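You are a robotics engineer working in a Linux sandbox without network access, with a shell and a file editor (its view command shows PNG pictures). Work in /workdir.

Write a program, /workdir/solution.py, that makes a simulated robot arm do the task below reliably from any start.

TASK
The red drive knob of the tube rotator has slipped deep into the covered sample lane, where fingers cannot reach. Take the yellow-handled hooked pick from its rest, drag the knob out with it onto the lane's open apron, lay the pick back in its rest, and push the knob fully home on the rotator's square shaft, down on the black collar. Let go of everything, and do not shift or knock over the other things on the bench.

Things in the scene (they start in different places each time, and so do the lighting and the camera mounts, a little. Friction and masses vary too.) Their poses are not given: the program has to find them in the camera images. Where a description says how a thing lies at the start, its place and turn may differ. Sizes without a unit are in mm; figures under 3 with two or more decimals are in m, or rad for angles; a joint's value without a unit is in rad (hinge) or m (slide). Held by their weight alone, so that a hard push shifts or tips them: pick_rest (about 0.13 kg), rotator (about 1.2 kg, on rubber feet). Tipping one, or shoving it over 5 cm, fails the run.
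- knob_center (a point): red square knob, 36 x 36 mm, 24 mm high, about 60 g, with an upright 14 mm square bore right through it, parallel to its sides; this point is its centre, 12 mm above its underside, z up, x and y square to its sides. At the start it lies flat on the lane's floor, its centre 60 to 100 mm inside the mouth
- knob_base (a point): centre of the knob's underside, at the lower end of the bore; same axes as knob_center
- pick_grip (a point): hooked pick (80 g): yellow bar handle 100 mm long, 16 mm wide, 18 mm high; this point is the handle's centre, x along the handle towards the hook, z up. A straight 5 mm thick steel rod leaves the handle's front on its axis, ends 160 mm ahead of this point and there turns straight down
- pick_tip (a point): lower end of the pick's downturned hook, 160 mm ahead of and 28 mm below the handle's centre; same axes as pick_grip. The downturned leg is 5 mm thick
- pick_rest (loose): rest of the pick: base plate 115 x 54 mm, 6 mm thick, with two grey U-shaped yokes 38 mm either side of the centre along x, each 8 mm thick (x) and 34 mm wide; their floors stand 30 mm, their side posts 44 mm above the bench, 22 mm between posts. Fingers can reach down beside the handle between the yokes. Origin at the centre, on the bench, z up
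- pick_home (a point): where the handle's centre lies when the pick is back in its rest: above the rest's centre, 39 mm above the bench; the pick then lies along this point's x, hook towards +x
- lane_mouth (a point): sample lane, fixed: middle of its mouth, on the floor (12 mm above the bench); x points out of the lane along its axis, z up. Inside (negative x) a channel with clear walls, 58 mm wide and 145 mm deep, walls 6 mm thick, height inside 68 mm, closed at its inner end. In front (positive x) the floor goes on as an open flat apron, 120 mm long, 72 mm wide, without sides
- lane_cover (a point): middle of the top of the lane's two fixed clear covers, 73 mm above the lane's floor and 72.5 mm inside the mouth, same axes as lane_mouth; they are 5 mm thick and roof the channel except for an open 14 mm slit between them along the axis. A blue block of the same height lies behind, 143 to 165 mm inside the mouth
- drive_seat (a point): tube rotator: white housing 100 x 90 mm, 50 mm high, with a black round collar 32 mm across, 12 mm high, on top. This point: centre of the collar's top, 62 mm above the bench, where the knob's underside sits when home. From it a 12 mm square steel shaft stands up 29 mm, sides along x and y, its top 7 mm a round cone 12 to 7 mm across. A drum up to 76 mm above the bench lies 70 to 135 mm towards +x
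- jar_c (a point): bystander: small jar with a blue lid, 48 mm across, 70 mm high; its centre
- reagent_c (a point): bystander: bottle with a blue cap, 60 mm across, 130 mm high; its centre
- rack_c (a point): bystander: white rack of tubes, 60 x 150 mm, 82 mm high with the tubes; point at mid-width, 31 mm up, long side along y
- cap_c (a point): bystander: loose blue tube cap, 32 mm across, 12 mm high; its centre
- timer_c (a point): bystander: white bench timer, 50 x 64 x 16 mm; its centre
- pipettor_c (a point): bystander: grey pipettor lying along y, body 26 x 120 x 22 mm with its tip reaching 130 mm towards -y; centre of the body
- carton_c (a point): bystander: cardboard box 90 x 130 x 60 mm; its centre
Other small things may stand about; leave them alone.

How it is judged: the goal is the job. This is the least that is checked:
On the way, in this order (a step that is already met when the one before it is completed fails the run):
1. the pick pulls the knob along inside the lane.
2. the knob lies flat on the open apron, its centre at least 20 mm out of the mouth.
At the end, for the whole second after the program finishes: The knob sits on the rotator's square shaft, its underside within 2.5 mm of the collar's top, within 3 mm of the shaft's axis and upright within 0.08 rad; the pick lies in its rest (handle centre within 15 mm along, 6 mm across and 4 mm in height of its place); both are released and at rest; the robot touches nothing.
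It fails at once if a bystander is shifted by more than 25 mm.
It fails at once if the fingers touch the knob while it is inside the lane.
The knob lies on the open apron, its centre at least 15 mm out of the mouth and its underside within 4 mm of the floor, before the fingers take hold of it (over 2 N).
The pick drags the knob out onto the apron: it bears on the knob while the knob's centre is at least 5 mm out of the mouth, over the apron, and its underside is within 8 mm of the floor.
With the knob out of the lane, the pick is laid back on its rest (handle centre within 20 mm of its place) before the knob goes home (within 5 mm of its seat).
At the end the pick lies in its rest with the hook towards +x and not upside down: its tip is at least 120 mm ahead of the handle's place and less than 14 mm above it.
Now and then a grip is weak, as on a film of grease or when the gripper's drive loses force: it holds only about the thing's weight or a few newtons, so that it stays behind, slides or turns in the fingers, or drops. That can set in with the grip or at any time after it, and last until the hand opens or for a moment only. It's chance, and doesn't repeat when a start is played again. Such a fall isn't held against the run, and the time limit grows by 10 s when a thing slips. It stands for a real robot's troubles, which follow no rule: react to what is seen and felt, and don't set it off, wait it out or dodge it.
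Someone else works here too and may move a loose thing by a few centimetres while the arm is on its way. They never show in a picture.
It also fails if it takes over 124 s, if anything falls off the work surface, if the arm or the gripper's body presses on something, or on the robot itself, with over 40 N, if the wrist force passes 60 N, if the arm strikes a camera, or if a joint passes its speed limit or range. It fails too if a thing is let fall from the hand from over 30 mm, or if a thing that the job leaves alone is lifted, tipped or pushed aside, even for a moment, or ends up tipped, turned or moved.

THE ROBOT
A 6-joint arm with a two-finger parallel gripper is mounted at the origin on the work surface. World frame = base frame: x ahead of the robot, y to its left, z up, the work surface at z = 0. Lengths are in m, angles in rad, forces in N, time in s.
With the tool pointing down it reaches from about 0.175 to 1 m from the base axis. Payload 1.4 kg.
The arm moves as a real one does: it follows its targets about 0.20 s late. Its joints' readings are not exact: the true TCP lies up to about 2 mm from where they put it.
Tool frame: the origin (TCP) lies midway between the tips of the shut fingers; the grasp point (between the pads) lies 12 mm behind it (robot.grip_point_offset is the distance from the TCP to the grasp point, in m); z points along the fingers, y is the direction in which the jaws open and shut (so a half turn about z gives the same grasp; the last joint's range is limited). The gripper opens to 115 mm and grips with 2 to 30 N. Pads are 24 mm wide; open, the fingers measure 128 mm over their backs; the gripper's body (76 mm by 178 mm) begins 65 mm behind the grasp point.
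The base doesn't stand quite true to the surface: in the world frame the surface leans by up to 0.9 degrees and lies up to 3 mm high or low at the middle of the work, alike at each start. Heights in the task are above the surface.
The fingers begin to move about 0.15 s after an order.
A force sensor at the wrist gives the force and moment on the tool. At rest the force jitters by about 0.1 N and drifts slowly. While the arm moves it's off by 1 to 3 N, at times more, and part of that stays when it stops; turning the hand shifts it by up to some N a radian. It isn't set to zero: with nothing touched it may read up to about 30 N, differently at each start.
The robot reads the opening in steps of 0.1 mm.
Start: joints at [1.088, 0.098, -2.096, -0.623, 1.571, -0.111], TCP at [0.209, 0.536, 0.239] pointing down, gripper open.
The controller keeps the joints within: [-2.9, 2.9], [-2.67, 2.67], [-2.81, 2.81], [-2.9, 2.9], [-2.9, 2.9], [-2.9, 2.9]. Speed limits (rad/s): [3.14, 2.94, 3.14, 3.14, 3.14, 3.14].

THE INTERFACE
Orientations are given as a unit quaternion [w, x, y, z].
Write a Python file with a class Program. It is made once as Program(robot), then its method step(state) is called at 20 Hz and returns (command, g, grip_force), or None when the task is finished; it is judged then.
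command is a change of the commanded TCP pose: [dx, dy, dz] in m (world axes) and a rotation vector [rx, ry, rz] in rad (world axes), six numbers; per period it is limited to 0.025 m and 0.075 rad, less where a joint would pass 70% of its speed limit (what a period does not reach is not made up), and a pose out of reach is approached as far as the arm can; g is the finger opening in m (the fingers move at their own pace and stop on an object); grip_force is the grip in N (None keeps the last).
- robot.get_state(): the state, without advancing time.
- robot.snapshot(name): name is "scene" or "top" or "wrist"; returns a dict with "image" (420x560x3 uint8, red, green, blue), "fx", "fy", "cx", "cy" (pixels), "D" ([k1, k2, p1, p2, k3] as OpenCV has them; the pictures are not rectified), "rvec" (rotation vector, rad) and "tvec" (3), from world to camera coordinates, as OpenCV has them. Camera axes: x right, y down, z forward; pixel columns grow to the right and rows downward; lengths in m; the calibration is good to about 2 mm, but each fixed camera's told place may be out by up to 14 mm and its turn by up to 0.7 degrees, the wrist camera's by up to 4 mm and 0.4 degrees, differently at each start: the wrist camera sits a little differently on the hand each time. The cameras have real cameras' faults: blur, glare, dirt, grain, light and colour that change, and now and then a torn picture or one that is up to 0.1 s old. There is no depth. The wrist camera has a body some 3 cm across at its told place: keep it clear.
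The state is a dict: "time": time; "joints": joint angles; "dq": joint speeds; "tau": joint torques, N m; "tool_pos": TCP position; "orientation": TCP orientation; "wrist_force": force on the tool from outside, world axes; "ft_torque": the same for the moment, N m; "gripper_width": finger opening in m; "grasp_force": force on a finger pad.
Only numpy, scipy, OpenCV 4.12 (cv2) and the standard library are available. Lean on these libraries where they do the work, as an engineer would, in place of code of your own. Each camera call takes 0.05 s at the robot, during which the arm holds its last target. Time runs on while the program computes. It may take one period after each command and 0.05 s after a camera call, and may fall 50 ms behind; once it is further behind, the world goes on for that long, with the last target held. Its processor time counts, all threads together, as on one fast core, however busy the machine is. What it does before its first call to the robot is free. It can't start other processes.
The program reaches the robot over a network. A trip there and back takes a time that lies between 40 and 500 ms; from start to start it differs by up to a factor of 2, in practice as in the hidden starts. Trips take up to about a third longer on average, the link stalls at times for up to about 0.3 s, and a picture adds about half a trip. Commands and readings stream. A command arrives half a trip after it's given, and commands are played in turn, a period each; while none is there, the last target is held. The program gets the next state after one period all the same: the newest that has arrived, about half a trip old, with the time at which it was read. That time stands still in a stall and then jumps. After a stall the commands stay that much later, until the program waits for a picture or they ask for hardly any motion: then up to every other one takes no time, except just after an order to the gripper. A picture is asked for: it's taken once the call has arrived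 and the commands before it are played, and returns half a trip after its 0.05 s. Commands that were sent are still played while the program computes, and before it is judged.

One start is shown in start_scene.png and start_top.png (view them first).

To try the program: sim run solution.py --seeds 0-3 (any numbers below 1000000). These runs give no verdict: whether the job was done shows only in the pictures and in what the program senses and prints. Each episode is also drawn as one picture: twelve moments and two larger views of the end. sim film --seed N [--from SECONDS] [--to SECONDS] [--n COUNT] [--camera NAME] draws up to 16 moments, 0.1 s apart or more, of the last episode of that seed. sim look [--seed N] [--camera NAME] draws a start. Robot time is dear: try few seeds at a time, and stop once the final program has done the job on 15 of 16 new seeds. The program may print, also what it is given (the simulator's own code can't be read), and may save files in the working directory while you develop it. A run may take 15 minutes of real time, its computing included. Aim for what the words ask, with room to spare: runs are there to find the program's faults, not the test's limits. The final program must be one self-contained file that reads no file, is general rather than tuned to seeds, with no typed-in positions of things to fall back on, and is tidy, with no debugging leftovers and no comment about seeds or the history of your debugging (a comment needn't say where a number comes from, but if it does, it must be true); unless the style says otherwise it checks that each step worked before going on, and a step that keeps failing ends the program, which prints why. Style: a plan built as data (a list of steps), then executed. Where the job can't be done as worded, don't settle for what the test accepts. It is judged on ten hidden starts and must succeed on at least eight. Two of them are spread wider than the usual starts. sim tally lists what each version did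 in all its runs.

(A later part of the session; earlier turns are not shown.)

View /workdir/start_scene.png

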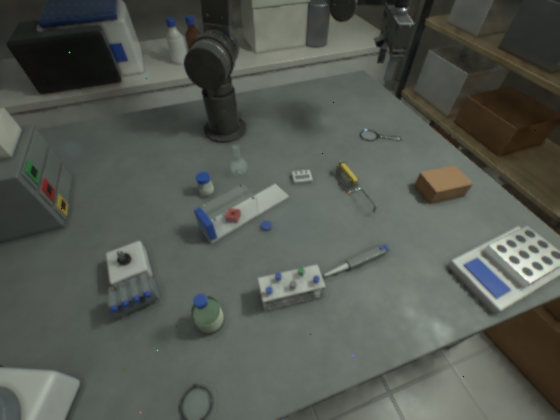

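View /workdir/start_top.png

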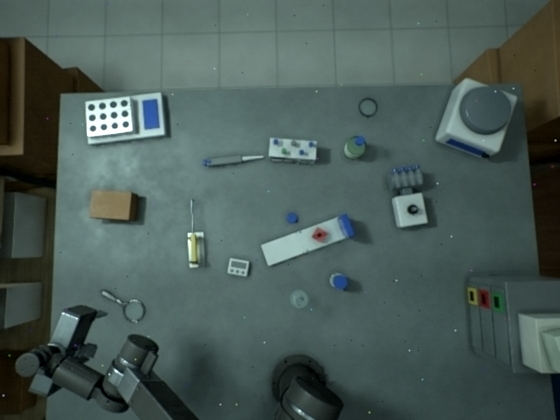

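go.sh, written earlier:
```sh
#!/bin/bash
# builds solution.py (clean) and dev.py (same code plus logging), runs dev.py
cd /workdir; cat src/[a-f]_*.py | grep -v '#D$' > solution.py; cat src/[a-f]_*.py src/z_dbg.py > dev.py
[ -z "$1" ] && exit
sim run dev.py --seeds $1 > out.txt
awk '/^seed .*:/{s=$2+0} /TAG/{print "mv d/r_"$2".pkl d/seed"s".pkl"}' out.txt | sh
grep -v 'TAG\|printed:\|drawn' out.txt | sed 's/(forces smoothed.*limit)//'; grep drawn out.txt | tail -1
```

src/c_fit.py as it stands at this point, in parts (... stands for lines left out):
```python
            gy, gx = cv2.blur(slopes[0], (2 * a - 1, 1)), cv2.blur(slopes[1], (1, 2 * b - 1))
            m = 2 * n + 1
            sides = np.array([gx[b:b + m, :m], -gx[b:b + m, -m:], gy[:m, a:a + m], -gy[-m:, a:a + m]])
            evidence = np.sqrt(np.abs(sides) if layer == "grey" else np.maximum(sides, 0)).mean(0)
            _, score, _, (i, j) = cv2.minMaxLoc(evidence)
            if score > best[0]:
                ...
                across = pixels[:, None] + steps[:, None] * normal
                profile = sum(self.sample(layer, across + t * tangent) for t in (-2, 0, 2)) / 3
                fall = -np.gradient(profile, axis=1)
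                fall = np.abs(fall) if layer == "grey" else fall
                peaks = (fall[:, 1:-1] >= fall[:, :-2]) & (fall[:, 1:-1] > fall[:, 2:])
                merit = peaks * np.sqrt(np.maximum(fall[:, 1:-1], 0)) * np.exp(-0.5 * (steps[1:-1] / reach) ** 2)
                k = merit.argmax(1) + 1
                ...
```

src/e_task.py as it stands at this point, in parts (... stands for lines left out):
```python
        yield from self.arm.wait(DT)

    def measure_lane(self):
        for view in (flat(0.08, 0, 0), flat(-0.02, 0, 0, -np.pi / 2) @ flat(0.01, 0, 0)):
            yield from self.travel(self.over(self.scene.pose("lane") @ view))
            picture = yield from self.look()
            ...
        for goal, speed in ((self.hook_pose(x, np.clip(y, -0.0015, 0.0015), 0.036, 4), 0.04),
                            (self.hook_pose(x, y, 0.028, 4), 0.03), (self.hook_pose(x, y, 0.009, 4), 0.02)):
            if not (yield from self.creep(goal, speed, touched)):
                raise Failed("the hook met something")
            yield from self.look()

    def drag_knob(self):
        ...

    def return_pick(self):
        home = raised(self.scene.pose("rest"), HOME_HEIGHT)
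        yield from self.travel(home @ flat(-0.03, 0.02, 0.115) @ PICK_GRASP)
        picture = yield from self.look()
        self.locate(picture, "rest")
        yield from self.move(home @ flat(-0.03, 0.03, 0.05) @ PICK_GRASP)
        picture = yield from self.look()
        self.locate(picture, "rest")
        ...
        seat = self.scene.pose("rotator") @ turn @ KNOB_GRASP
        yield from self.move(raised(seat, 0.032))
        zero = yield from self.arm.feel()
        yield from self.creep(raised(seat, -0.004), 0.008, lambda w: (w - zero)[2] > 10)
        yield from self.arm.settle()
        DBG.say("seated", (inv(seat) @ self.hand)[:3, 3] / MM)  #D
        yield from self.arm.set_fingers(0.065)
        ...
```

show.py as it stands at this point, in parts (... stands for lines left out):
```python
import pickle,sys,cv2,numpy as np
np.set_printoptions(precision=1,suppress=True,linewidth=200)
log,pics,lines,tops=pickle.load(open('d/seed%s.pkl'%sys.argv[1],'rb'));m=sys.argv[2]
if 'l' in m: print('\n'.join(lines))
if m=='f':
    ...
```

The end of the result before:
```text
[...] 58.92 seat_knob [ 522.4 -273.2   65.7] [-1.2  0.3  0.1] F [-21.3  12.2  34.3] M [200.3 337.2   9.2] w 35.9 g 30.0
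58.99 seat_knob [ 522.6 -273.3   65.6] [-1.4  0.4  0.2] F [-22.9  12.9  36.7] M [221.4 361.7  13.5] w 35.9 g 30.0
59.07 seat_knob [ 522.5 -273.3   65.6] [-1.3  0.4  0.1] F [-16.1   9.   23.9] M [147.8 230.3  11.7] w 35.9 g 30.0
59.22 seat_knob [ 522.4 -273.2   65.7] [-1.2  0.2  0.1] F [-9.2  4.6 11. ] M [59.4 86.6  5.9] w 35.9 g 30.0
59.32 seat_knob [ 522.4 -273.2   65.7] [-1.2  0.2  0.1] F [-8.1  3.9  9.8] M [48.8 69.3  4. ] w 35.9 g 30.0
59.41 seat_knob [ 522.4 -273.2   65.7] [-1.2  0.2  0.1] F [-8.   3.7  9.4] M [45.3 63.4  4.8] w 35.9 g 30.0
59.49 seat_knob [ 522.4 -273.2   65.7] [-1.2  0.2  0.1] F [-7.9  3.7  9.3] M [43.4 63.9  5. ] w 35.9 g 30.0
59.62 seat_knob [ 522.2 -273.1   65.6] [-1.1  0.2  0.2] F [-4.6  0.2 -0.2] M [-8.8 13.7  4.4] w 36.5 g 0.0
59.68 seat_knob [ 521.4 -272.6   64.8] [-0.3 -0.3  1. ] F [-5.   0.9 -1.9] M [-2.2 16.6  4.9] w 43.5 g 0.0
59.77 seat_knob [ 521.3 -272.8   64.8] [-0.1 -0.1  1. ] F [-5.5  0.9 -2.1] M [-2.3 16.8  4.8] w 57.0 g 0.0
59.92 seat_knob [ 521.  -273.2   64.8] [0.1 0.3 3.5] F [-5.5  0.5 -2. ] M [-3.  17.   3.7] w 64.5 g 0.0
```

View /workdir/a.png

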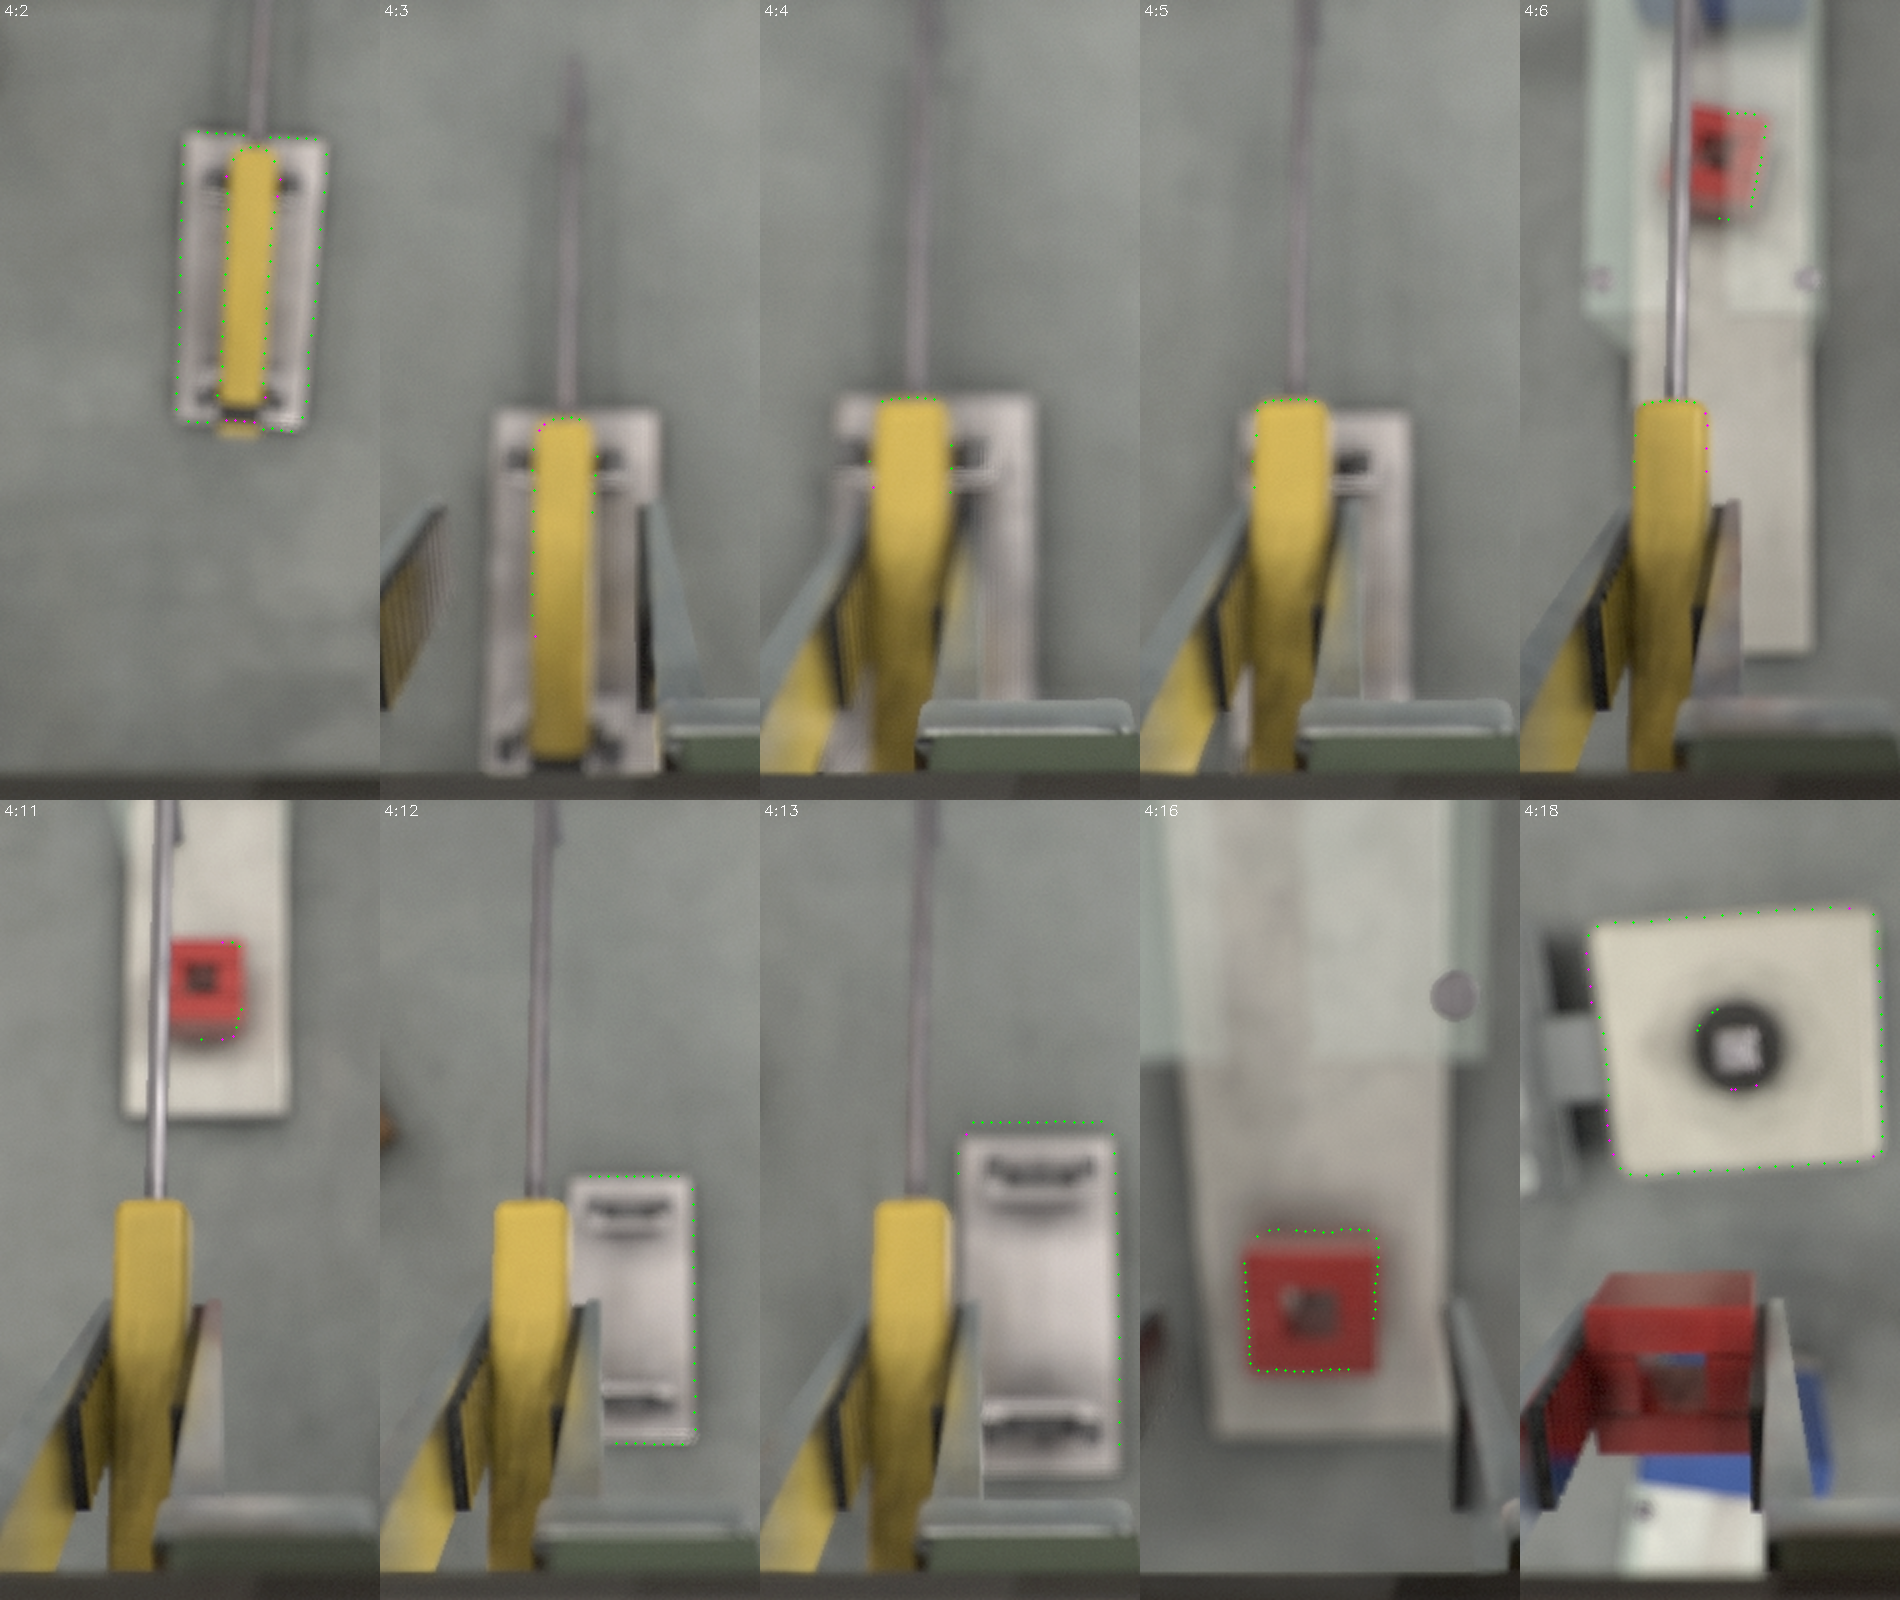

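```bash
cd /workdir; python3 - <<'E'
s=open('src/c_fit.py').read()
s=s.replace("""                fall = np.abs(fall) if layer == "grey" else fall
""","").replace('np.abs(sides) if layer == "grey" else np.maximum(sides, 0)','np.maximum(sides, 0)')
open('src/c_fit.py','w').write(s)
s=open('src/e_task.py').read()
s=s.replace("""        yield from self.creep(raised(seat, -0.004), 0.008, lambda w: (w - zero)[2] > 10)
""","""        for h, v in ((0.020, 0.005), (0.004, 0.012), (-0.004, 0.0025)):
            if not (yield from self.creep(raised(seat, h), v, lambda w: (w - zero)[2] > 3)):
                break
""").replace("flat(-0.02, 0, 0, -np.pi / 2) @ flat(0.01, 0, 0)","flat(-0.07, 0, 0, -np.pi / 2)").replace("flat(-0.03, 0.02, 0.115)","flat(-0.03, 0.035, 0.115)").replace("flat(-0.03, 0.03, 0.05)","flat(-0.04, 0.04, 0.06)")
s=s.replace("""                raise Failed("the hook met something")
            yield from self.look()""","""                raise Failed("the hook met something")
        yield from self.look()""")
open('src/e_task.py','w').write(s)
E
cat > grips.py <<'E'
import pickle,sys,numpy as np
for s in sys.argv[1:]:
    log=pickle.load(open('d/seed%s.pkl'%s,'rb'))[0];last=None;o=[]
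    for st,T,n,g in log:
        k=(round(st['grasp_force']/3)*3,round(st['gripper_width']*1e3)) if st['grasp_force']>0 else 0
        if k!=last:o.append('%.1f %s %s'%(st['time'],n,(round(st['grasp_force'],1),k[1]) if k else '-'))
        last=k
    print(s,' | '.join(o[:40]))
E
time ./go.sh 5-12; python3 grips.py $(seq 5 12); for s in $(seq 5 12); do echo == $s; python3 show.py $s l | grep -v 'PIC\|STEP\|fingers' | cut -c1-95; done
```

```text
seed 5: ran (64.62 s, 0.91 s of it while the program computed)
  peaks : {'wrist_N': 9.16, 'joint_speed': 0.4}
seed 6: ran (57.22 s, 0.92 s of it while the program computed)
  peaks : {'wrist_N': 19.34, 'joint_speed': 0.48}
seed 7: ran (66.55 s, 0.78 s of it while the program computed)
  peaks : {'wrist_N': 4.44, 'joint_speed': 0.42}
seed 8: ran (63.52 s, 0.92 s of it while the program computed)
  peaks : {'wrist_N': 24.27, 'joint_speed': 0.46}; upsets: ['rotator was moved 16 mm at 49.9 s']
seed 9: ran (62.89 s, 0.81 s of it while the program computed)
  peaks : {'wrist_N': 7.83, 'joint_speed': 0.48}; upsets: ['rotator was moved 22 mm at 49.5 s']
seed 10: ran (66.8 s, 0.86 s of it while the program computed)
  peaks : {'wrist_N': 23.06, 'joint_speed': 0.5}
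seed 11: ran (27.15 s, 0.76 s of it while the program computed)
  peaks : {'wrist_N': 5.55, 'joint_speed': 0.51}
    the hook met something
seed 12: ran (63.28 s, 0.81 s of it while the program computed)
  peaks : {'wrist_N': 14.67, 'joint_speed': 0.54}
8 run
seed 12 drawn, picture: /workdir/pics/film_21_12.png
5 0.0 survey - | 13.0 take_pick (30.0, 16) | 38.3 return_pick - | 47.1 take_knob (30.0, 36) | 60.9 seat_knob (5.1, 36) | 61.0 seat_knob -
6 0.0 survey - | 12.7 take_pick (30.0, 16) | 37.1 return_pick (4.6, 16) | 37.2 return_pick - | 45.1 take_knob (7.1, 36) | 45.2 take_knob (30.0, 36) | 45.3 take_knob (7.1, 36) | 45.4 take_knob (2.7, 36) | 46.4 seat_knob (3.8, 1) | 46.8 seat_knob (0.0, 1) | 46.8 seat_knob - | 52.3 seat_knob (1.5, 0) | 52.3 seat_knob (2.2, 0) | 52.6 seat_knob (4.7, 0) | 52.8 seat_knob (8.1, 0) | 53.1 seat_knob (7.4, 0) | 53.3 seat_knob (5.6, 1) | 53.3 seat_knob (0.0, 6) | 53.4 seat_knob -
7 0.0 survey - | 12.8 take_pick (30.0, 16) | 38.5 return_pick - | 48.2 take_knob (30.0, 36) | 48.4 take_knob (28.3, 36) | 62.7 seat_knob -
8 0.0 survey - | 13.3 take_pick (30.0, 16) | 37.6 return_pick - | 45.7 take_knob (0.8, 36) | 45.8 take_knob (30.0, 36) | 59.7 seat_knob -
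9 0.0 survey - | 12.9 take_pick (30.0, 16) | 37.3 return_pick - | 45.9 take_knob (30.0, 36) | 59.2 seat_knob -
10 0.0 survey - | 13.5 take_pick (30.0, 16) | 39.4 return_pick - | 49.4 take_knob (29.9, 36) | 62.9 seat_knob -
11 0.0 survey - | 16.3 take_pick (30.0, 16)
12 0.0 survey - | 12.2 take_pick (30.0, 16) | 13.2 take_pick (6.4, 16) | 13.5 take_pick (30.0, 16) | 37.1 return_pick - | 45.8 take_knob (30.0, 36) | 59.5 seat_knob -
== 5
  4.38 search lane 0.85 [7.3, -3.4] -2.86
  4.38   fit lane 70/70 0.1 [612.3, -39.5, 12.0, 86.8, -0.0, -0.0] bl [0.8, 0.0] mb [-2.0, -0.2
  4.38 search knob 0.78 [-4.6, 1.2] -32.74
  4.38   fit knob 26/31 0.29 [609.2, -138.2, 12.0, 61.3, 0.0, -0.0] bl [-1.9, 0.0] mb [-2.0, -0
  7.08 search lane 0.83 [-4.5, -4.5] 0.0
  7.08   fit lane 99/99 0.2 [617.0, -44.8, 12.0, 86.7, -0.0, -0.0] bl [0.7, -1.3] mb [-2.1, -0.
  7.08 search knob 0.85 [-1.5, -4.5] 0.0
  7.08   fit knob 39/40 0.41 [609.2, -143.7, 12.0, 61.7, 0.0, 0.0] bl [-0.6, 0.0] mb [-2.1, 2.2
  9.94 search pick 0.75 [-1.5, 3.0] -0.0
  9.94   fit pick 21/36 0.55 [386.5, 436.9, 39.0, -13.7, 0.0, -0.0] bl [-0.9, 0.0] mb [-2.1, 2.
  9.94 search rest 0.73 [-3.0, 4.5] -0.0
  9.94   fit rest 48/58 0.43 [383.1, 440.0, -0.0, -14.4, -0.0, -0.0] bl [-0.2, 0.0] mb [-2.1, 2
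 11.30 search pick 0.59 [-3.1, 1.4] 2.46
 11.30   fit pick 16/34 0.48 [382.2, 435.8, 39.0, -12.9, -0.0, 0.0] bl [-0.0, 0.0] mb [-2.1, 2.
 19.06 search knob 0.5 [-0.1, 4.7] -17.19
 19.06   fit knob 20/20 0.29 [608.8, -145.5, 11.9, 62.9, 0.0, 0.0] bl [-0.6, 0.0] mb [-2.2, 2.2
 19.06 knob in lane -101.32 -0.8
 29.60 search knob 0.6 [2.5, 4.0] -13.1
 29.60   fit knob 17/18 0.35 [620.9, 24.3, 12.0, 48.4, 0.0, -0.0] bl [-0.3, 0.0] mb [-2.2, 2.2,
 29.60 knob in lane [69.0, -3.6]
 32.43 search rest 0.82 [1.5, -3.0] -0.0
 32.43   fit rest 35/48 0.95 [383.3, 439.1, -0.0, -14.8, -0.0, 0.0] bl [-0.4, 0.0] mb [-2.1, 2.
 33.94 search rest 0.78 [1.5, -1.5] 0.0
 33.94   fit rest 30/61 1.32 [383.6, 438.4, -0.0, -14.8, -0.0, -0.0] bl [-0.6, 0.0] mb [-2.2, 2
 40.33 search pick 0.81 [-3.0, 0.0] 0.0
 40.33   fit pick 19/37 0.78 [383.3, 438.6, 39.0, -14.5, -0.0, 0.0] bl [-0.9, 0.0] mb [-2.1, 2.
 40.33 search rest 0.86 [0.0, 0.0] -2.15
 40.33   fit rest 49/58 0.72 [383.3, 439.1, -0.0, -15.0, -0.0, 0.0] bl [-0.0, 0.0] mb [-2.1, 2.
 44.19 search knob 0.89 [1.5, -3.0] 0.0
 44.19   fit knob 45/48 0.25 [617.2, 25.2, 12.0, -133.6, 0.0, 0.0] bl [-1.4, 0.0] mb [-2.2, 2.1
 45.51 search knob 0.87 [0.0, 0.0] -0.0
 45.51   fit knob 31/54 0.42 [617.2, 25.1, 12.0, -134.1, 0.0, 0.0] bl [-1.9, 0.0] mb [-2.3, 2.0
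 47.95   fit held 19/28 0.24 [-3.0, 0.1, 8.1, 0.0, 0.1, -180.0] bl [-0.6, 0.0] mb [-2.3, 1.8, 1
 51.74 search rotator 0.89 [9.0, -4.5] -0.0
 51.74   fit rotator 65/72 0.26 [537.0, -470.8, 62.0, -15.5, -0.0, -0.0] bl [-0.6, -0.5] mb [-2
 53.07 search rotator 0.7 [0.0, -3.0] 0.0
 53.07   fit rotator 39/45 0.47 [537.1, -470.4, 62.0, -15.6, -0.0, -0.0] bl [-1.2, 0.0] mb [-2.
 53.07   fit held 18/28 0.3 [-3.2, 0.2, 8.8, 0.0, 0.1, -180.0] bl [-0.6, 0.0] mb [-2.3, 1.4, 1.
 60.58 seated [0.8, 0.3, -0.5]
== 6
  4.27 search lane 0.78 [9.0, -6.0] 0.0
  4.27   fit lane 69/70 0.21 [495.4, -82.9, 12.0, 90.3, -0.0, 0.0] bl [0.8, 0.0] mb [-2.2, -1.3
  4.27 search knob 0.7 [31.5, -4.5] 0.0
  4.27   fit knob 24/34 0.63 [495.1, -142.9, 12.0, 90.2, 0.0, 0.0] bl [-1.3, 0.0] mb [-2.2, -1.
  6.93 search lane 0.69 [0.0, -1.5] -0.0
  6.93   fit lane 98/99 0.24 [495.3, -84.0, 12.0, 90.1, -0.0, -0.0] bl [1.0, -1.3] mb [-2.4, -0
  6.93 search knob 0.76 [-0.0, 0.0] -0.0
  6.93   fit knob 39/39 0.39 [495.0, -145.0, 12.0, 91.2, 0.0, -0.0] bl [-0.4, 0.0] mb [-2.4, -0
  9.72 search pick 0.74 [6.4, 4.0] -4.91
  9.72   fit pick 35/37 0.41 [431.9, 410.3, 39.0, 10.9, -0.0, 0.0] bl [-0.6, 0.0] mb [-2.4, -0.
  9.72 search rest 0.8 [6.0, 0.0] 0.0
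  9.72   fit rest 50/58 0.31 [436.3, 410.7, -0.0, 11.4, -0.0, 0.0] bl [-0.4, 0.0] mb [-2.4, -0.
 11.11 search pick 0.55 [-0.0, -1.5] 0.0
 11.11   fit pick 22/37 0.68 [432.4, 409.9, 39.0, 10.9, 0.0, 0.0] bl [-1.0, 0.0] mb [-2.5, -0.5
 13.24   fit held 11/15 0.79 [-11.2, -0.1, -22.0, -0.0, -24.0, 180.0] bl [-0.9, 0.0] mb [-2.3, 
 14.53   fit held 10/15 0.44 [-12.3, 0.1, -18.4, 0.0, -27.5, 180.0] bl [-0.2, 0.0] mb [-2.4, -1
 18.67 search knob 0.42 [-0.1, 1.5] 5.73
 18.67   fit knob 14/19 0.78 [494.9, -145.2, 12.0, 91.5, 0.0, 0.0] bl [-0.6, 0.0] mb [-2.3, -1.
 18.67   fit held 10/15 0.39 [-12.8, 0.1, -18.0, 0.0, -28.0, 180.0] bl [-0.4, 0.0] mb [-2.4, -1
 18.67 knob in lane -61.05 0.58
 28.57 search knob 0.52 [3.5, 2.8] 39.29
 28.57   fit knob 14/18 0.54 [497.3, -16.3, 12.1, 123.7, 0.0, 0.0] bl [0.2, 0.0] mb [-2.4, -1.1
 28.57 knob in lane [67.8, -2.0]
 31.37 search rest 0.76 [0.1, -1.5] 2.15
 31.37   fit rest 43/43 0.4 [435.9, 410.6, 0.0, 11.4, -0.0, -0.0] bl [0.2, 0.0] mb [-2.4, -1.0,
 32.89 search rest 0.84 [0.0, 0.0] 0.0
 32.89   fit rest 38/39 0.47 [436.0, 410.6, 0.0, 11.4, -0.0, -0.0] bl [-0.0, 0.0] mb [-2.3, -0.
 39.10 search pick 0.74 [1.5, 1.5] 0.0
 39.10   fit pick 34/37 0.74 [434.8, 411.5, 39.0, 11.1, -0.0, -0.0] bl [-0.4, 0.0] mb [-2.3, -0
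 39.10 search rest 0.76 [3.0, -0.0] -0.0
 39.10   fit rest 46/58 0.52 [436.3, 410.8, 0.0, 11.2, -0.0, -0.0] bl [-0.1, 0.0] mb [-2.4, -0.
 42.08 search knob 0.86 [-3.0, -1.5] 0.0
 42.08   fit knob 45/48 0.44 [494.7, -15.1, 12.0, -58.1, -0.0, 0.0] bl [-1.6, 0.0] mb [-2.4, -0
 43.43 search knob 0.84 [1.5, 0.0] -0.0
 43.43   fit knob 33/55 0.77 [494.9, -15.2, 12.0, -59.2, -0.0, 0.0] bl [-1.6, 0.0] mb [-2.5, -0
 45.97   fit held 14/40 0.44 [-1.8, -0.1, 5.3, -0.0, 0.0, -180.0] bl [0.2, 0.0] mb [-2.4, -0.9,
 49.01 search rotator 0.85 [0.3, 6.0] -2.46
 49.01   fit rotator 68/72 0.31 [503.1, -374.1, 62.0, -2.2, 0.0, 0.0] bl [-1.0, -0.5] mb [-2.4,
 50.35 search rotator 0.7 [1.4, -3.1] -2.46
 50.35   fit rotator 34/45 0.6 [503.1, -374.1, 62.0, -2.1, 0.0, -0.0] bl [-0.3, 0.0] mb [-2.4, 
 52.87 seated [0.7, 0.2, -27.6]
== 7
  3.91 search lane 0.84 [6.0, -1.5] 0.0
  3.91   fit lane 70/70 0.08 [459.4, 84.7, 12.0, 85.2, -0.0, -0.0] bl [1.1, 0.0] mb [-0.3, -0.9
  3.91 search knob 0.79 [4.2, 0.1] 45.84
  3.91   fit knob 21/32 0.19 [448.2, -1.4, 12.0, 130.0, -0.0, 0.0] bl [-1.5, 0.0] mb [-0.3, -0.
  6.76 search lane 0.84 [-1.5, 0.0] 0.0
  6.76   fit lane 95/95 0.21 [459.4, 84.6, 12.0, 85.1, -0.0, -0.0] bl [1.3, -1.0] mb [-0.2, -0.
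  6.76 search knob 0.87 [0.0, 0.0] -0.0
  6.76   fit knob 37/37 0.2 [448.5, -3.4, 12.0, 130.7, -0.0, 0.0] bl [-0.5, 0.0] mb [-0.2, -0.6
  9.14 search pick 0.82 [3.3, 5.9] -2.46
  9.14   fit pick 31/36 0.61 [419.5, 424.9, 39.0, -11.4, -0.0, -0.0] bl [0.0, 0.0] mb [-0.2, -0
  9.14 search rest 0.85 [4.5, 0.0] 0.0
  9.14   fit rest 52/58 0.25 [422.7, 424.9, 0.0, -11.6, -0.0, 0.0] bl [-0.3, 0.0] mb [-0.2, -0.
 10.77 search pick 0.6 [1.5, 0.0] -0.0
 10.77   fit pick 30/35 0.51 [419.8, 424.7, 39.0, -11.4, -0.0, 0.0] bl [-0.8, 0.0] mb [-0.3, -0
 13.32   fit held 9/15 0.68 [-10.3, -0.2, -22.2, -0.0, -23.9, 180.0] bl [-0.6, 0.0] mb [-0.1, -
 14.76   fit held 7/15 0.85 [-9.3, -0.0, -20.5, -0.0, -24.7, 180.0] bl [-0.2, 0.0] mb [-0.1, -0
 18.43 search knob 0.55 [1.6, 1.3] -5.73
 18.43   fit knob 8/20 1.36 [448.3, -3.7, 12.0, 130.9, -0.0, 0.0] bl [-0.5, 0.0] mb [-0.1, -0.5
 18.43   fit held 10/15 0.28 [-10.2, 0.0, -20.1, 0.0, -25.3, 180.0] bl [-0.1, 0.0] mb [-0.1, -0
 18.43 knob in lane -88.63 3.4
 29.32 search knob 0.57 [1.5, 3.0] 0.0
 29.32   fit knob 11/17 0.3 [465.0, 151.1, 12.0, 137.9, -0.0, 0.0] bl [-0.3, 0.0] mb [-0.1, -0.
 29.32 knob in lane [66.8, 0.2]
 32.07 search rest 0.79 [1.5, 0.0] -0.0
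 32.07   fit rest 47/47 0.37 [423.1, 424.7, 0.0, -11.8, -0.0, 0.0] bl [0.4, 0.0] mb [-0.1, -0.7
 33.70 search rest 0.83 [0.1, -1.5] 2.15
 33.70   fit rest 52/54 0.34 [423.2, 424.7, 0.0, -11.8, -0.0, 0.0] bl [0.3, 0.0] mb [-0.0, -0.6
 40.45 search pick 0.82 [0.0, -0.0] 0.0
 40.45   fit pick 33/37 0.76 [421.7, 425.1, 39.0, -11.5, -0.0, 0.0] bl [-0.1, 0.0] mb [-0.0, -0
 40.45 search rest 0.74 [-0.0, 0.0] -0.0
 40.45   fit rest 50/58 0.27 [423.1, 424.8, 0.0, -11.8, -0.0, 0.0] bl [-0.5, 0.0] mb [-0.0, -0.
 44.73 search knob 0.89 [1.5, -0.1] -5.73
 44.73   fit knob 46/48 0.3 [463.5, 151.2, 12.0, -139.9, -0.0, -0.0] bl [-0.7, 0.0] mb [-0.0, -
 46.23 search knob 0.86 [1.5, -0.0] 0.0
 46.23   fit knob 33/55 0.43 [463.2, 151.1, 11.9, -139.8, -0.0, 0.0] bl [-0.7, 0.0] mb [-0.1, -
 49.10   fit held 19/27 0.51 [-1.9, 0.0, 7.3, 0.0, -0.0, -180.0] bl [-0.6, 0.0] mb [-0.1, -0.6,
 53.02 search rotator 0.89 [1.5, -0.1] -2.46
 53.02   fit rotator 55/72 0.4 [604.7, -313.3, 62.0, 16.8, -0.0, -0.0] bl [-0.6, -0.4] mb [-0.1
 54.52 search rotator 0.7 [0.0, -1.5] -0.0
 54.52   fit rotator 27/44 1.22 [604.4, -313.1, 62.0, 16.8, -0.0, -0.0] bl [-0.6, 0.0] mb [-0.1
 54.52   fit held 23/27 0.43 [-1.7, 0.0, 7.5, -0.0, -0.0, -180.0] bl [-0.2, 0.0] mb [-0.1, -0.8
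 62.17 seated [0.9, 0.1, -1.3]
== 8
  4.42 search lane 0.82 [14.9, -3.2] -0.95
  4.42   fit lane 70/70 0.08 [504.8, -44.6, 12.0, 104.2, -0.0, -0.0] bl [1.0, 0.0] mb [-0.0, -1
  4.42 search knob 0.79 [33.0, -3.0] -0.0
  4.42   fit knob 28/34 0.52 [521.2, -105.4, 12.0, 107.5, 0.0, 0.0] bl [-1.7, 0.0] mb [-0.0, -1
  7.20 search lane 0.73 [0.0, -0.0] -0.0
  7.20   fit lane 95/95 0.16 [504.5, -44.8, 12.0, 104.1, -0.0, -0.0] bl [1.1, -1.2] mb [-0.1, -
  7.20 search knob 0.84 [0.0, 0.0] -0.0
  7.20   fit knob 36/38 0.26 [521.7, -107.3, 12.0, 109.0, 0.0, -0.0] bl [-0.8, 0.0] mb [-0.0, -
  9.97 search pick 0.83 [-4.4, 3.2] -2.46
  9.97   fit pick 31/36 0.65 [348.1, 376.6, 39.0, -13.0, 0.0, 0.0] bl [-0.2, 0.0] mb [-0.0, -0.
  9.97 search rest 0.83 [4.5, -1.5] -0.0
  9.97   fit rest 32/58 0.56 [351.2, 373.7, -0.0, -12.4, -0.0, 0.0] bl [-0.2, 0.0] mb [-0.2, -0
 11.42 search pick 0.61 [1.5, 0.0] -0.0
 11.42   fit pick 20/37 0.51 [348.6, 376.2, 39.0, -12.6, -0.0, 0.0] bl [-0.1, 0.0] mb [-0.1, -0
 13.85   fit held 11/15 0.67 [-9.6, -0.1, -21.4, -0.0, -24.0, 180.0] bl [-0.3, 0.0] mb [0.0, -0
 15.26   fit held 11/15 0.35 [-9.7, -0.0, -20.1, -0.0, -25.6, 180.0] bl [-0.7, 0.0] mb [0.0, -0
 19.02 search knob 0.48 [0.0, 1.5] -0.0
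 19.02   fit knob 15/18 0.37 [521.3, -107.7, 12.0, 109.1, 0.0, -0.0] bl [-0.7, 0.0] mb [0.2, -0
 19.02   fit held 10/15 0.98 [-9.7, -0.1, -21.5, -0.0, -26.2, 180.0] bl [-1.0, 0.0] mb [0.3, -0
 19.02 knob in lane -64.82 -1.39
 29.28 search knob 0.58 [0.4, 4.2] 39.29
 29.28   fit knob 8/17 0.05 [485.9, 22.5, 12.0, 140.9, 0.0, 0.0] bl [-0.0, 0.0] mb [0.3, -0.4, 
 29.28 knob in lane [68.0, 4.2]
 31.63 search rest 0.78 [4.5, 0.0] -0.0
 31.63   fit rest 46/48 0.41 [352.4, 374.8, -0.0, -12.0, 0.0, -0.0] bl [-0.1, 0.0] mb [0.2, -0.
 33.29 search rest 0.87 [-0.0, -0.0] 0.0
 33.29   fit rest 43/54 0.58 [352.6, 374.8, -0.0, -12.1, 0.0, -0.0] bl [0.2, 0.0] mb [0.1, -0.6
 39.58 search pick 0.85 [1.5, 3.0] -0.0
 39.58   fit pick 30/37 0.48 [353.8, 376.7, 39.0, -12.5, 0.0, -0.0] bl [-0.3, 0.0] mb [0.1, -0.
 39.58 search rest 0.65 [-0.0, 3.0] 0.0
 39.58   fit rest 32/58 0.47 [352.7, 375.0, -0.0, -12.3, 0.0, -0.0] bl [-0.5, 0.0] mb [0.1, -0.
 42.58 search knob 0.9 [4.6, 1.0] -5.73
 42.58   fit knob 48/48 0.4 [488.3, 19.3, 12.0, -39.2, -0.0, 0.0] bl [-1.3, 0.0] mb [0.1, -0.6,
 44.03 search knob 0.87 [-0.0, 0.0] 0.0
 46.57   fit held 19/29 0.36 [-1.8, 0.0, 8.6, -0.0, -0.1, -180.0] bl [-1.3, 0.0] mb [0.0, -0.6,
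 50.14 search rotator 0.85 [12.0, 16.5] -0.0
 50.14   fit rotator 61/72 0.43 [410.5, -415.8, 62.0, 5.0, 0.0, 0.0] bl [-1.3, -0.5] mb [0.1, -
 51.61 search rotator 0.68 [-0.0, 0.0] -0.0
 51.61   fit rotator 41/45 0.36 [410.4, -415.6, 61.9, 5.0, 0.0, -0.0] bl [-0.7, 0.0] mb [0.1, -
 51.61   fit held 25/29 0.32 [-2.2, 0.0, 8.7, -0.0, -0.1, -180.0] bl [-0.2, 0.0] mb [0.1, -0.5,
 59.23 seated [0.9, -0.1, -1.3]
== 9
  4.23 search lane 0.84 [6.2, 11.9] -0.95
  4.23   fit lane 70/70 0.09 [455.9, -104.1, 12.0, 104.0, -0.0, 0.0] bl [0.4, 0.0] mb [-2.7, -0
  4.23 search knob 0.76 [19.8, 14.8] -39.29
  4.23   fit knob 25/33 0.23 [471.7, -174.9, 12.0, 68.1, 0.0, -0.0] bl [-2.2, 0.0] mb [-2.7, -0
  6.89 search lane 0.83 [-4.5, -1.5] 0.0
  6.89   fit lane 99/99 0.22 [456.1, -106.9, 12.0, 103.8, -0.0, -0.0] bl [-0.0, -0.9] mb [-2.6,
  6.89 search knob 0.83 [0.0, 1.5] -0.0
  6.89   fit knob 36/38 0.3 [471.9, -177.7, 12.0, 68.3, -0.0, -0.0] bl [-0.9, 0.0] mb [-2.5, 0.
  9.78 search pick 0.74 [-15.0, -7.5] 0.0
  9.78   fit pick 32/36 0.26 [449.0, 376.4, 39.0, -20.7, 0.0, -0.0] bl [-0.4, 0.0] mb [-2.5, 0.
  9.78 search rest 0.79 [4.5, 1.5] 0.0
  9.78   fit rest 52/58 0.35 [453.0, 376.3, -0.0, -20.6, -0.0, -0.0] bl [-0.3, 0.0] mb [-2.6, 0
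 11.19 search pick 0.55 [-0.0, 0.0] 0.0
 11.19   fit pick 26/37 0.53 [449.4, 376.4, 39.0, -20.6, -0.0, 0.0] bl [-0.9, 0.0] mb [-2.6, 0.
 13.44   fit held 14/17 0.74 [-9.5, -0.1, -21.6, -0.0, -24.0, 180.0] bl [-0.8, 0.0] mb [-2.5, 0
 14.80   fit held 9/16 0.28 [-10.1, 0.0, -20.1, -0.0, -26.0, 180.0] bl [-0.3, 0.0] mb [-2.5, 0.
 18.77 search knob 0.49 [1.5, 4.5] 0.0
 18.77   fit knob 18/21 0.52 [472.1, -177.8, 12.0, 68.5, -0.0, -0.0] bl [-0.9, 0.0] mb [-2.6, 0
 18.77   fit held 11/16 0.44 [-10.8, 0.0, -18.8, 0.0, -26.2, 180.0] bl [-0.2, 0.0] mb [-2.6, 0.
 18.77 knob in lane -72.72 1.79
 28.95 search knob 0.51 [-1.3, 1.7] -6.55
 28.95   fit knob 16/16 0.12 [444.4, -42.4, 12.0, 63.5, -0.0, -0.0] bl [0.2, 0.0] mb [-2.6, 0.5
 28.95 knob in lane [65.4, -3.7]
 31.43 search rest 0.8 [1.6, -1.4] 2.15
 31.43   fit rest 45/47 0.46 [453.7, 375.8, -0.0, -20.7, -0.0, -0.0] bl [-0.2, 0.0] mb [-2.5, 0
 33.02 search rest 0.72 [0.0, 0.0] -0.0
 33.02   fit rest 41/61 0.74 [453.7, 375.4, -0.0, -20.7, -0.0, -0.0] bl [-0.5, 0.0] mb [-2.6, 0
 39.33 search pick 0.74 [1.5, 0.0] 0.0
 39.33   fit pick 35/37 0.38 [453.2, 375.7, 39.0, -20.7, -0.0, -0.0] bl [-0.5, 0.0] mb [-2.6, 0
 39.33 search rest 0.73 [-1.5, 0.0] 0.0
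 39.33   fit rest 43/58 0.38 [453.5, 375.5, -0.0, -20.7, -0.0, -0.0] bl [-0.1, 0.0] mb [-2.6, 0
 42.94 search knob 0.85 [1.5, -3.0] -0.0
 42.94   fit knob 46/48 0.23 [441.3, -42.7, 12.0, -117.4, 0.0, 0.0] bl [-1.4, 0.0] mb [-2.6, 0.
 44.31 search knob 0.84 [1.5, 0.0] 0.0
 44.31   fit knob 13/54 0.54 [441.1, -42.6, 12.0, -117.5, 0.0, 0.0] bl [-1.7, 0.0] mb [-2.6, 0.
 46.78   fit held 18/29 0.33 [-1.6, 0.1, 8.3, 0.0, -0.0, -180.0] bl [-0.9, 0.0] mb [-2.6, 0.5, 
 49.87 search rotator 0.85 [-30.5, -10.7] -2.46
 49.87   fit rotator 53/72 0.27 [510.0, -414.3, 62.0, 8.2, -0.0, 0.0] bl [-1.6, -0.1] mb [-2.7,
 51.33 search rotator 0.65 [0.0, -3.0] 0.0
 51.33   fit rotator 23/44 0.35 [509.7, -414.0, 61.9, 8.2, -0.0, 0.0] bl [-1.3, 0.0] mb [-2.6, 
 51.33   fit held 22/29 0.46 [-2.3, 0.2, 9.1, 0.0, 0.0, -180.0] bl [-0.2, 0.0] mb [-2.7, 0.6, 3
 58.83 seated [0.9, 0.5, -0.8]
== 10
  4.33 search lane 0.86 [1.3, -4.6] -2.86
  4.33   fit lane 70/70 0.17 [560.3, -4.4, 12.0, 82.7, -0.0, 0.0] bl [1.2, 0.0] mb [1.3, -0.3, 
  4.33 search knob 0.79 [7.5, -3.1] 45.84
  4.33   fit knob 18/32 0.18 [554.1, -82.0, 12.0, 131.4, 0.0, 0.0] bl [-1.8, 0.0] mb [1.3, -0.3
  7.25 search lane 0.86 [0.0, 1.5] -0.0
  7.25   fit lane 95/95 0.28 [560.4, -3.4, 12.0, 82.4, -0.0, -0.0] bl [1.4, -1.4] mb [1.2, -0.9
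  7.25 search knob 0.84 [-4.5, 4.5] -0.0
  7.25   fit knob 35/36 0.32 [552.8, -83.1, 12.0, 131.1, 0.0, -0.0] bl [-1.3, 0.0] mb [1.1, -0.
  9.73 search pick 0.85 [-1.5, -1.5] -0.0
  9.73   fit pick 30/36 0.2 [464.1, 322.6, 39.0, -9.1, -0.0, 0.0] bl [0.0, 0.0] mb [1.1, -0.9, 
  9.73 search rest 0.78 [-3.0, 1.6] -1.53
  9.73   fit rest 48/58 0.46 [462.9, 324.0, 0.0, -9.9, 0.0, -0.0] bl [0.0, 0.0] mb [1.2, -0.9, 
 11.31 search pick 0.61 [1.5, 0.0] -0.0
 11.31   fit pick 20/36 0.72 [464.3, 322.2, 39.0, -9.0, -0.0, 0.0] bl [-0.7, 0.0] mb [1.1, -0.8
 14.03   fit held 9/15 0.48 [-9.7, -0.0, -21.4, -0.0, -24.0, 180.0] bl [-0.1, 0.0] mb [1.2, -1.
 15.46   fit held 10/15 0.66 [-10.6, 0.0, -19.3, 0.0, -26.5, 180.0] bl [-0.2, 0.0] mb [1.2, -1.
 19.23 search knob 0.46 [1.3, -1.6] -5.73
 19.23   fit knob 15/16 0.17 [552.9, -83.5, 12.0, 131.0, 0.0, -0.0] bl [-1.0, 0.0] mb [1.0, -1.
 19.23   fit held 10/15 0.37 [-11.2, 0.0, -19.2, 0.0, -26.3, 180.0] bl [-0.2, 0.0] mb [1.0, -1.
 19.23 knob in lane -80.06 -3.13
 30.21 search knob 0.5 [4.5, 1.5] -0.0
 30.21   fit knob 15/15 0.11 [572.6, 60.6, 12.0, 129.5, 0.0, -0.0] bl [-0.1, 0.0] mb [1.0, -1.0
 30.21 knob in lane [65.4, -3.4]
 32.89 search rest 0.76 [1.5, 0.0] 0.0
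 32.89   fit rest 38/40 0.47 [463.4, 323.8, 0.0, -9.8, 0.0, 0.0] bl [0.3, 0.0] mb [1.0, -1.0, 0
 34.73 search rest 0.79 [1.5, 0.0] -0.0
 34.73   fit rest 49/54 0.3 [463.7, 323.5, 0.1, -9.9, 0.0, 0.0] bl [-0.2, 0.0] mb [1.0, -0.8, 0
 41.33 search pick 0.84 [0.0, -0.0] 0.0
 41.33   fit pick 29/36 0.37 [462.5, 323.1, 39.1, -10.0, 0.0, 0.0] bl [-0.0, 0.0] mb [1.0, -0.8
 41.33 search rest 0.77 [-1.5, -0.0] -0.0
 41.33   fit rest 49/58 0.4 [463.5, 323.5, 0.1, -9.9, 0.0, 0.0] bl [-0.2, 0.0] mb [1.0, -0.7, 0
 45.79 search knob 0.89 [1.5, -3.0] -0.0
 45.79   fit knob 40/48 0.31 [570.3, 62.4, 12.0, -141.5, -0.0, -0.0] bl [-1.7, 0.0] mb [1.0, -0
 47.43 search knob 0.87 [3.0, 0.0] -0.0
 47.43   fit knob 22/54 0.3 [570.8, 62.3, 12.0, -141.9, 0.0, 0.0] bl [-2.4, 0.0] mb [1.0, -0.7,
 50.28   fit held 18/29 0.36 [-1.3, 0.1, 9.4, -0.0, -0.1, -180.0] bl [-1.7, 0.0] mb [1.0, -0.8,
 53.70 search rotator 0.88 [1.5, -4.5] -0.0
 53.70   fit rotator 67/72 0.5 [373.1, -282.0, 62.0, 14.1, -0.0, 0.0] bl [-0.4, -1.6] mb [1.0, 
 55.27 search rotator 0.68 [0.0, -3.0] 0.0
 55.27   fit rotator 23/44 0.76 [373.2, -282.0, 62.0, 14.2, -0.0, -0.0] bl [-0.1, 0.0] mb [1.0,
 55.27   fit held 19/29 0.77 [-1.1, 0.1, 8.6, 0.0, -0.1, -180.0] bl [1.0, 0.0] mb [1.0, -0.6, 0
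 62.31 seated [0.9, 0.0, -2.9]
== 11
  6.41 search lane 0.51 [34.0, 29.1] 0.95
  6.41   fit lane 25/74 0.23 [758.2, -571.6, 12.0, 66.8, -0.0, 0.0] bl [0.6, 0.0] mb [-2.3, -0.
  6.41 search knob 0.24 [-1.9, -19.0] 39.29
  9.03 search lane 0.52 [28.5, -7.5] -0.0
  9.03   fit lane 36/97 0.71 [774.3, -545.7, 12.0, 63.9, 0.0, -0.0] bl [-0.2, 0.0] mb [-2.3, -0
  9.03 search knob 0.24 [35.7, -19.4] -32.74
 12.98 search pick 0.84 [13.6, 0.9] -2.46
 12.98   fit pick 32/36 0.46 [472.6, 259.3, 39.0, -2.1, 0.0, 0.0] bl [-0.0, 0.0] mb [-2.5, -0.5
 12.98 search rest 0.74 [-3.0, -1.5] 0.0
 12.98   fit rest 49/58 0.5 [471.8, 258.7, -0.0, -2.2, 0.0, -0.0] bl [-0.4, 0.0] mb [-2.5, -0.5
 14.47 search pick 0.61 [1.5, 0.0] 0.0
 14.47   fit pick 28/37 0.4 [474.2, 258.9, 39.0, -2.1, 0.0, 0.0] bl [-0.6, 0.0] mb [-2.6, -0.8,
 16.86   fit held 10/15 0.38 [-10.3, -0.0, -21.5, -0.0, -24.0, 180.0] bl [-0.2, 0.0] mb [-2.5, 
 18.17   fit held 12/15 0.66 [-10.5, -0.0, -20.7, -0.0, -26.1, 180.0] bl [-0.8, 0.0] mb [-2.5, 
 24.27 search knob 0.24 [-36.0, -17.2] 5.73
 24.27   fit held 13/15 0.76 [-10.6, -0.0, -20.5, -0.0, -26.2, 180.0] bl [-0.8, 0.0] mb [-2.5, 
 24.27 knob in lane -139.31 -52.3
== 12
  4.02 search lane 0.79 [-3.0, 1.5] -0.95
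  4.02   fit lane 70/70 0.14 [620.3, 90.6, 12.0, 83.2, -0.0, -0.0] bl [0.8, 0.0] mb [-0.8, -1.4
  4.02 search knob 0.65 [-5.9, 2.0] -32.74
  4.02   fit knob 28/33 0.32 [612.3, 3.2, 12.0, 64.4, 0.0, -0.0] bl [-0.7, 0.0] mb [-0.8, -1.5,
  6.80 search lane 0.8 [-3.0, -4.5] 0.0
  6.80   fit lane 99/99 0.15 [623.7, 86.7, 12.0, 83.1, -0.0, -0.0] bl [0.6, -1.5] mb [-1.0, -1.
  6.80 search knob 0.84 [0.0, -3.0] 0.0
  6.80   fit knob 39/40 0.38 [612.6, 0.3, 12.0, 65.1, -0.0, -0.0] bl [0.1, 0.0] mb [-1.3, 0.3, 
  8.95 search pick 0.82 [0.0, -7.5] 0.0
  8.95   fit pick 31/36 0.48 [414.2, 349.2, 39.0, -1.1, 0.0, 0.0] bl [-0.4, 0.0] mb [-1.3, 0.3,
  8.95 search rest 0.82 [6.0, 0.0] 0.0
  8.95   fit rest 46/58 0.62 [418.0, 349.3, -0.0, -2.0, -0.0, -0.0] bl [0.6, 0.0] mb [-1.3, 0.3
 10.44 search pick 0.6 [1.5, 0.0] -0.0
 10.44   fit pick 19/37 1.2 [414.7, 348.8, 39.0, -1.3, 0.0, 0.0] bl [-0.9, 0.0] mb [-1.5, 0.4, 
 12.73   fit held 9/15 0.65 [-10.3, -0.0, -21.5, -0.0, -24.1, 180.0] bl [-0.3, 0.0] mb [-1.3, 0
 14.03   fit held 10/16 0.59 [-9.6, -0.0, -20.1, -0.0, -26.3, 180.0] bl [-0.6, 0.0] mb [-1.3, 0
 17.82 search knob 0.46 [-0.3, 3.0] 5.73
 17.82   fit knob 16/16 0.4 [612.2, -0.3, 12.0, 65.1, -0.0, -0.0] bl [-0.4, 0.0] mb [-1.3, 0.5,
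 17.82   fit held 11/16 0.49 [-10.4, 0.0, -18.5, 0.0, -26.7, 180.0] bl [-0.2, 0.0] mb [-1.3, 0.
 17.82 knob in lane -86.97 -1.44
 28.40 search knob 0.5 [1.1, 1.8] 13.1
 28.40   fit knob 18/18 0.46 [629.2, 155.1, 12.1, 80.3, -0.0, -0.0] bl [-1.5, 0.0] mb [-1.3, 0.
 28.40 knob in lane [69.3, 0.3]
 31.18 search rest 0.81 [1.5, -1.5] -0.0
 31.18   fit rest 37/47 0.44 [418.1, 348.4, -0.0, -2.1, -0.0, -0.0] bl [0.1, 0.0] mb [-1.3, 0.4
 32.84 search rest 0.86 [1.5, -1.5] 0.0
 32.84   fit rest 45/54 0.55 [418.5, 348.0, -0.0, -2.1, -0.0, -0.0] bl [0.0, 0.0] mb [-1.4, 0.6
 39.05 search pick 0.84 [1.5, 0.0] 0.0
 39.05   fit pick 31/37 0.57 [418.4, 348.2, 39.0, -2.1, -0.0, -0.0] bl [-0.4, 0.0] mb [-1.4, 0.
 39.05 search rest 0.64 [1.5, 1.5] -0.0
 39.05   fit rest 40/58 0.67 [418.6, 348.3, -0.0, -2.2, -0.0, -0.0] bl [0.7, 0.0] mb [-1.4, 0.6
 42.63 search knob 0.88 [0.0, 0.0] -5.73
 42.63   fit knob 42/48 0.41 [628.8, 155.5, 12.1, -103.5, -0.0, 0.0] bl [-1.4, 0.0] mb [-1.4, 0
 44.12 search knob 0.83 [4.5, 0.0] 0.0
 44.12   fit knob 48/54 0.3 [629.3, 155.4, 12.0, -103.1, 0.0, 0.0] bl [-1.6, 0.0] mb [-1.5, 0.6
 46.68   fit held 18/30 0.35 [-1.8, 0.0, 7.9, 0.0, -0.0, -180.0] bl [-0.9, 0.0] mb [-1.5, 0.5, 
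 50.42 search rotator 0.88 [4.5, -12.0] -0.0
 50.42   fit rotator 51/72 0.48 [606.8, -299.2, 62.0, -11.0, 0.0, -0.0] bl [-1.1, -0.5] mb [-1.
 51.92 search rotator 0.72 [0.0, -3.0] 0.0
 51.92   fit rotator 31/45 0.53 [606.7, -299.1, 61.9, -10.8, -0.0, -0.0] bl [-0.8, 0.0] mb [-1.
 51.92   fit held 16/30 0.9 [-1.9, -0.0, 8.9, 0.0, -0.1, -180.0] bl [-0.7, 0.0] mb [-1.5, 0.5, 
 59.08 seated [0.8, 0.2, -1.8]

real	1m56.209s
user	0m0.067s
sys	0m0.029s
```

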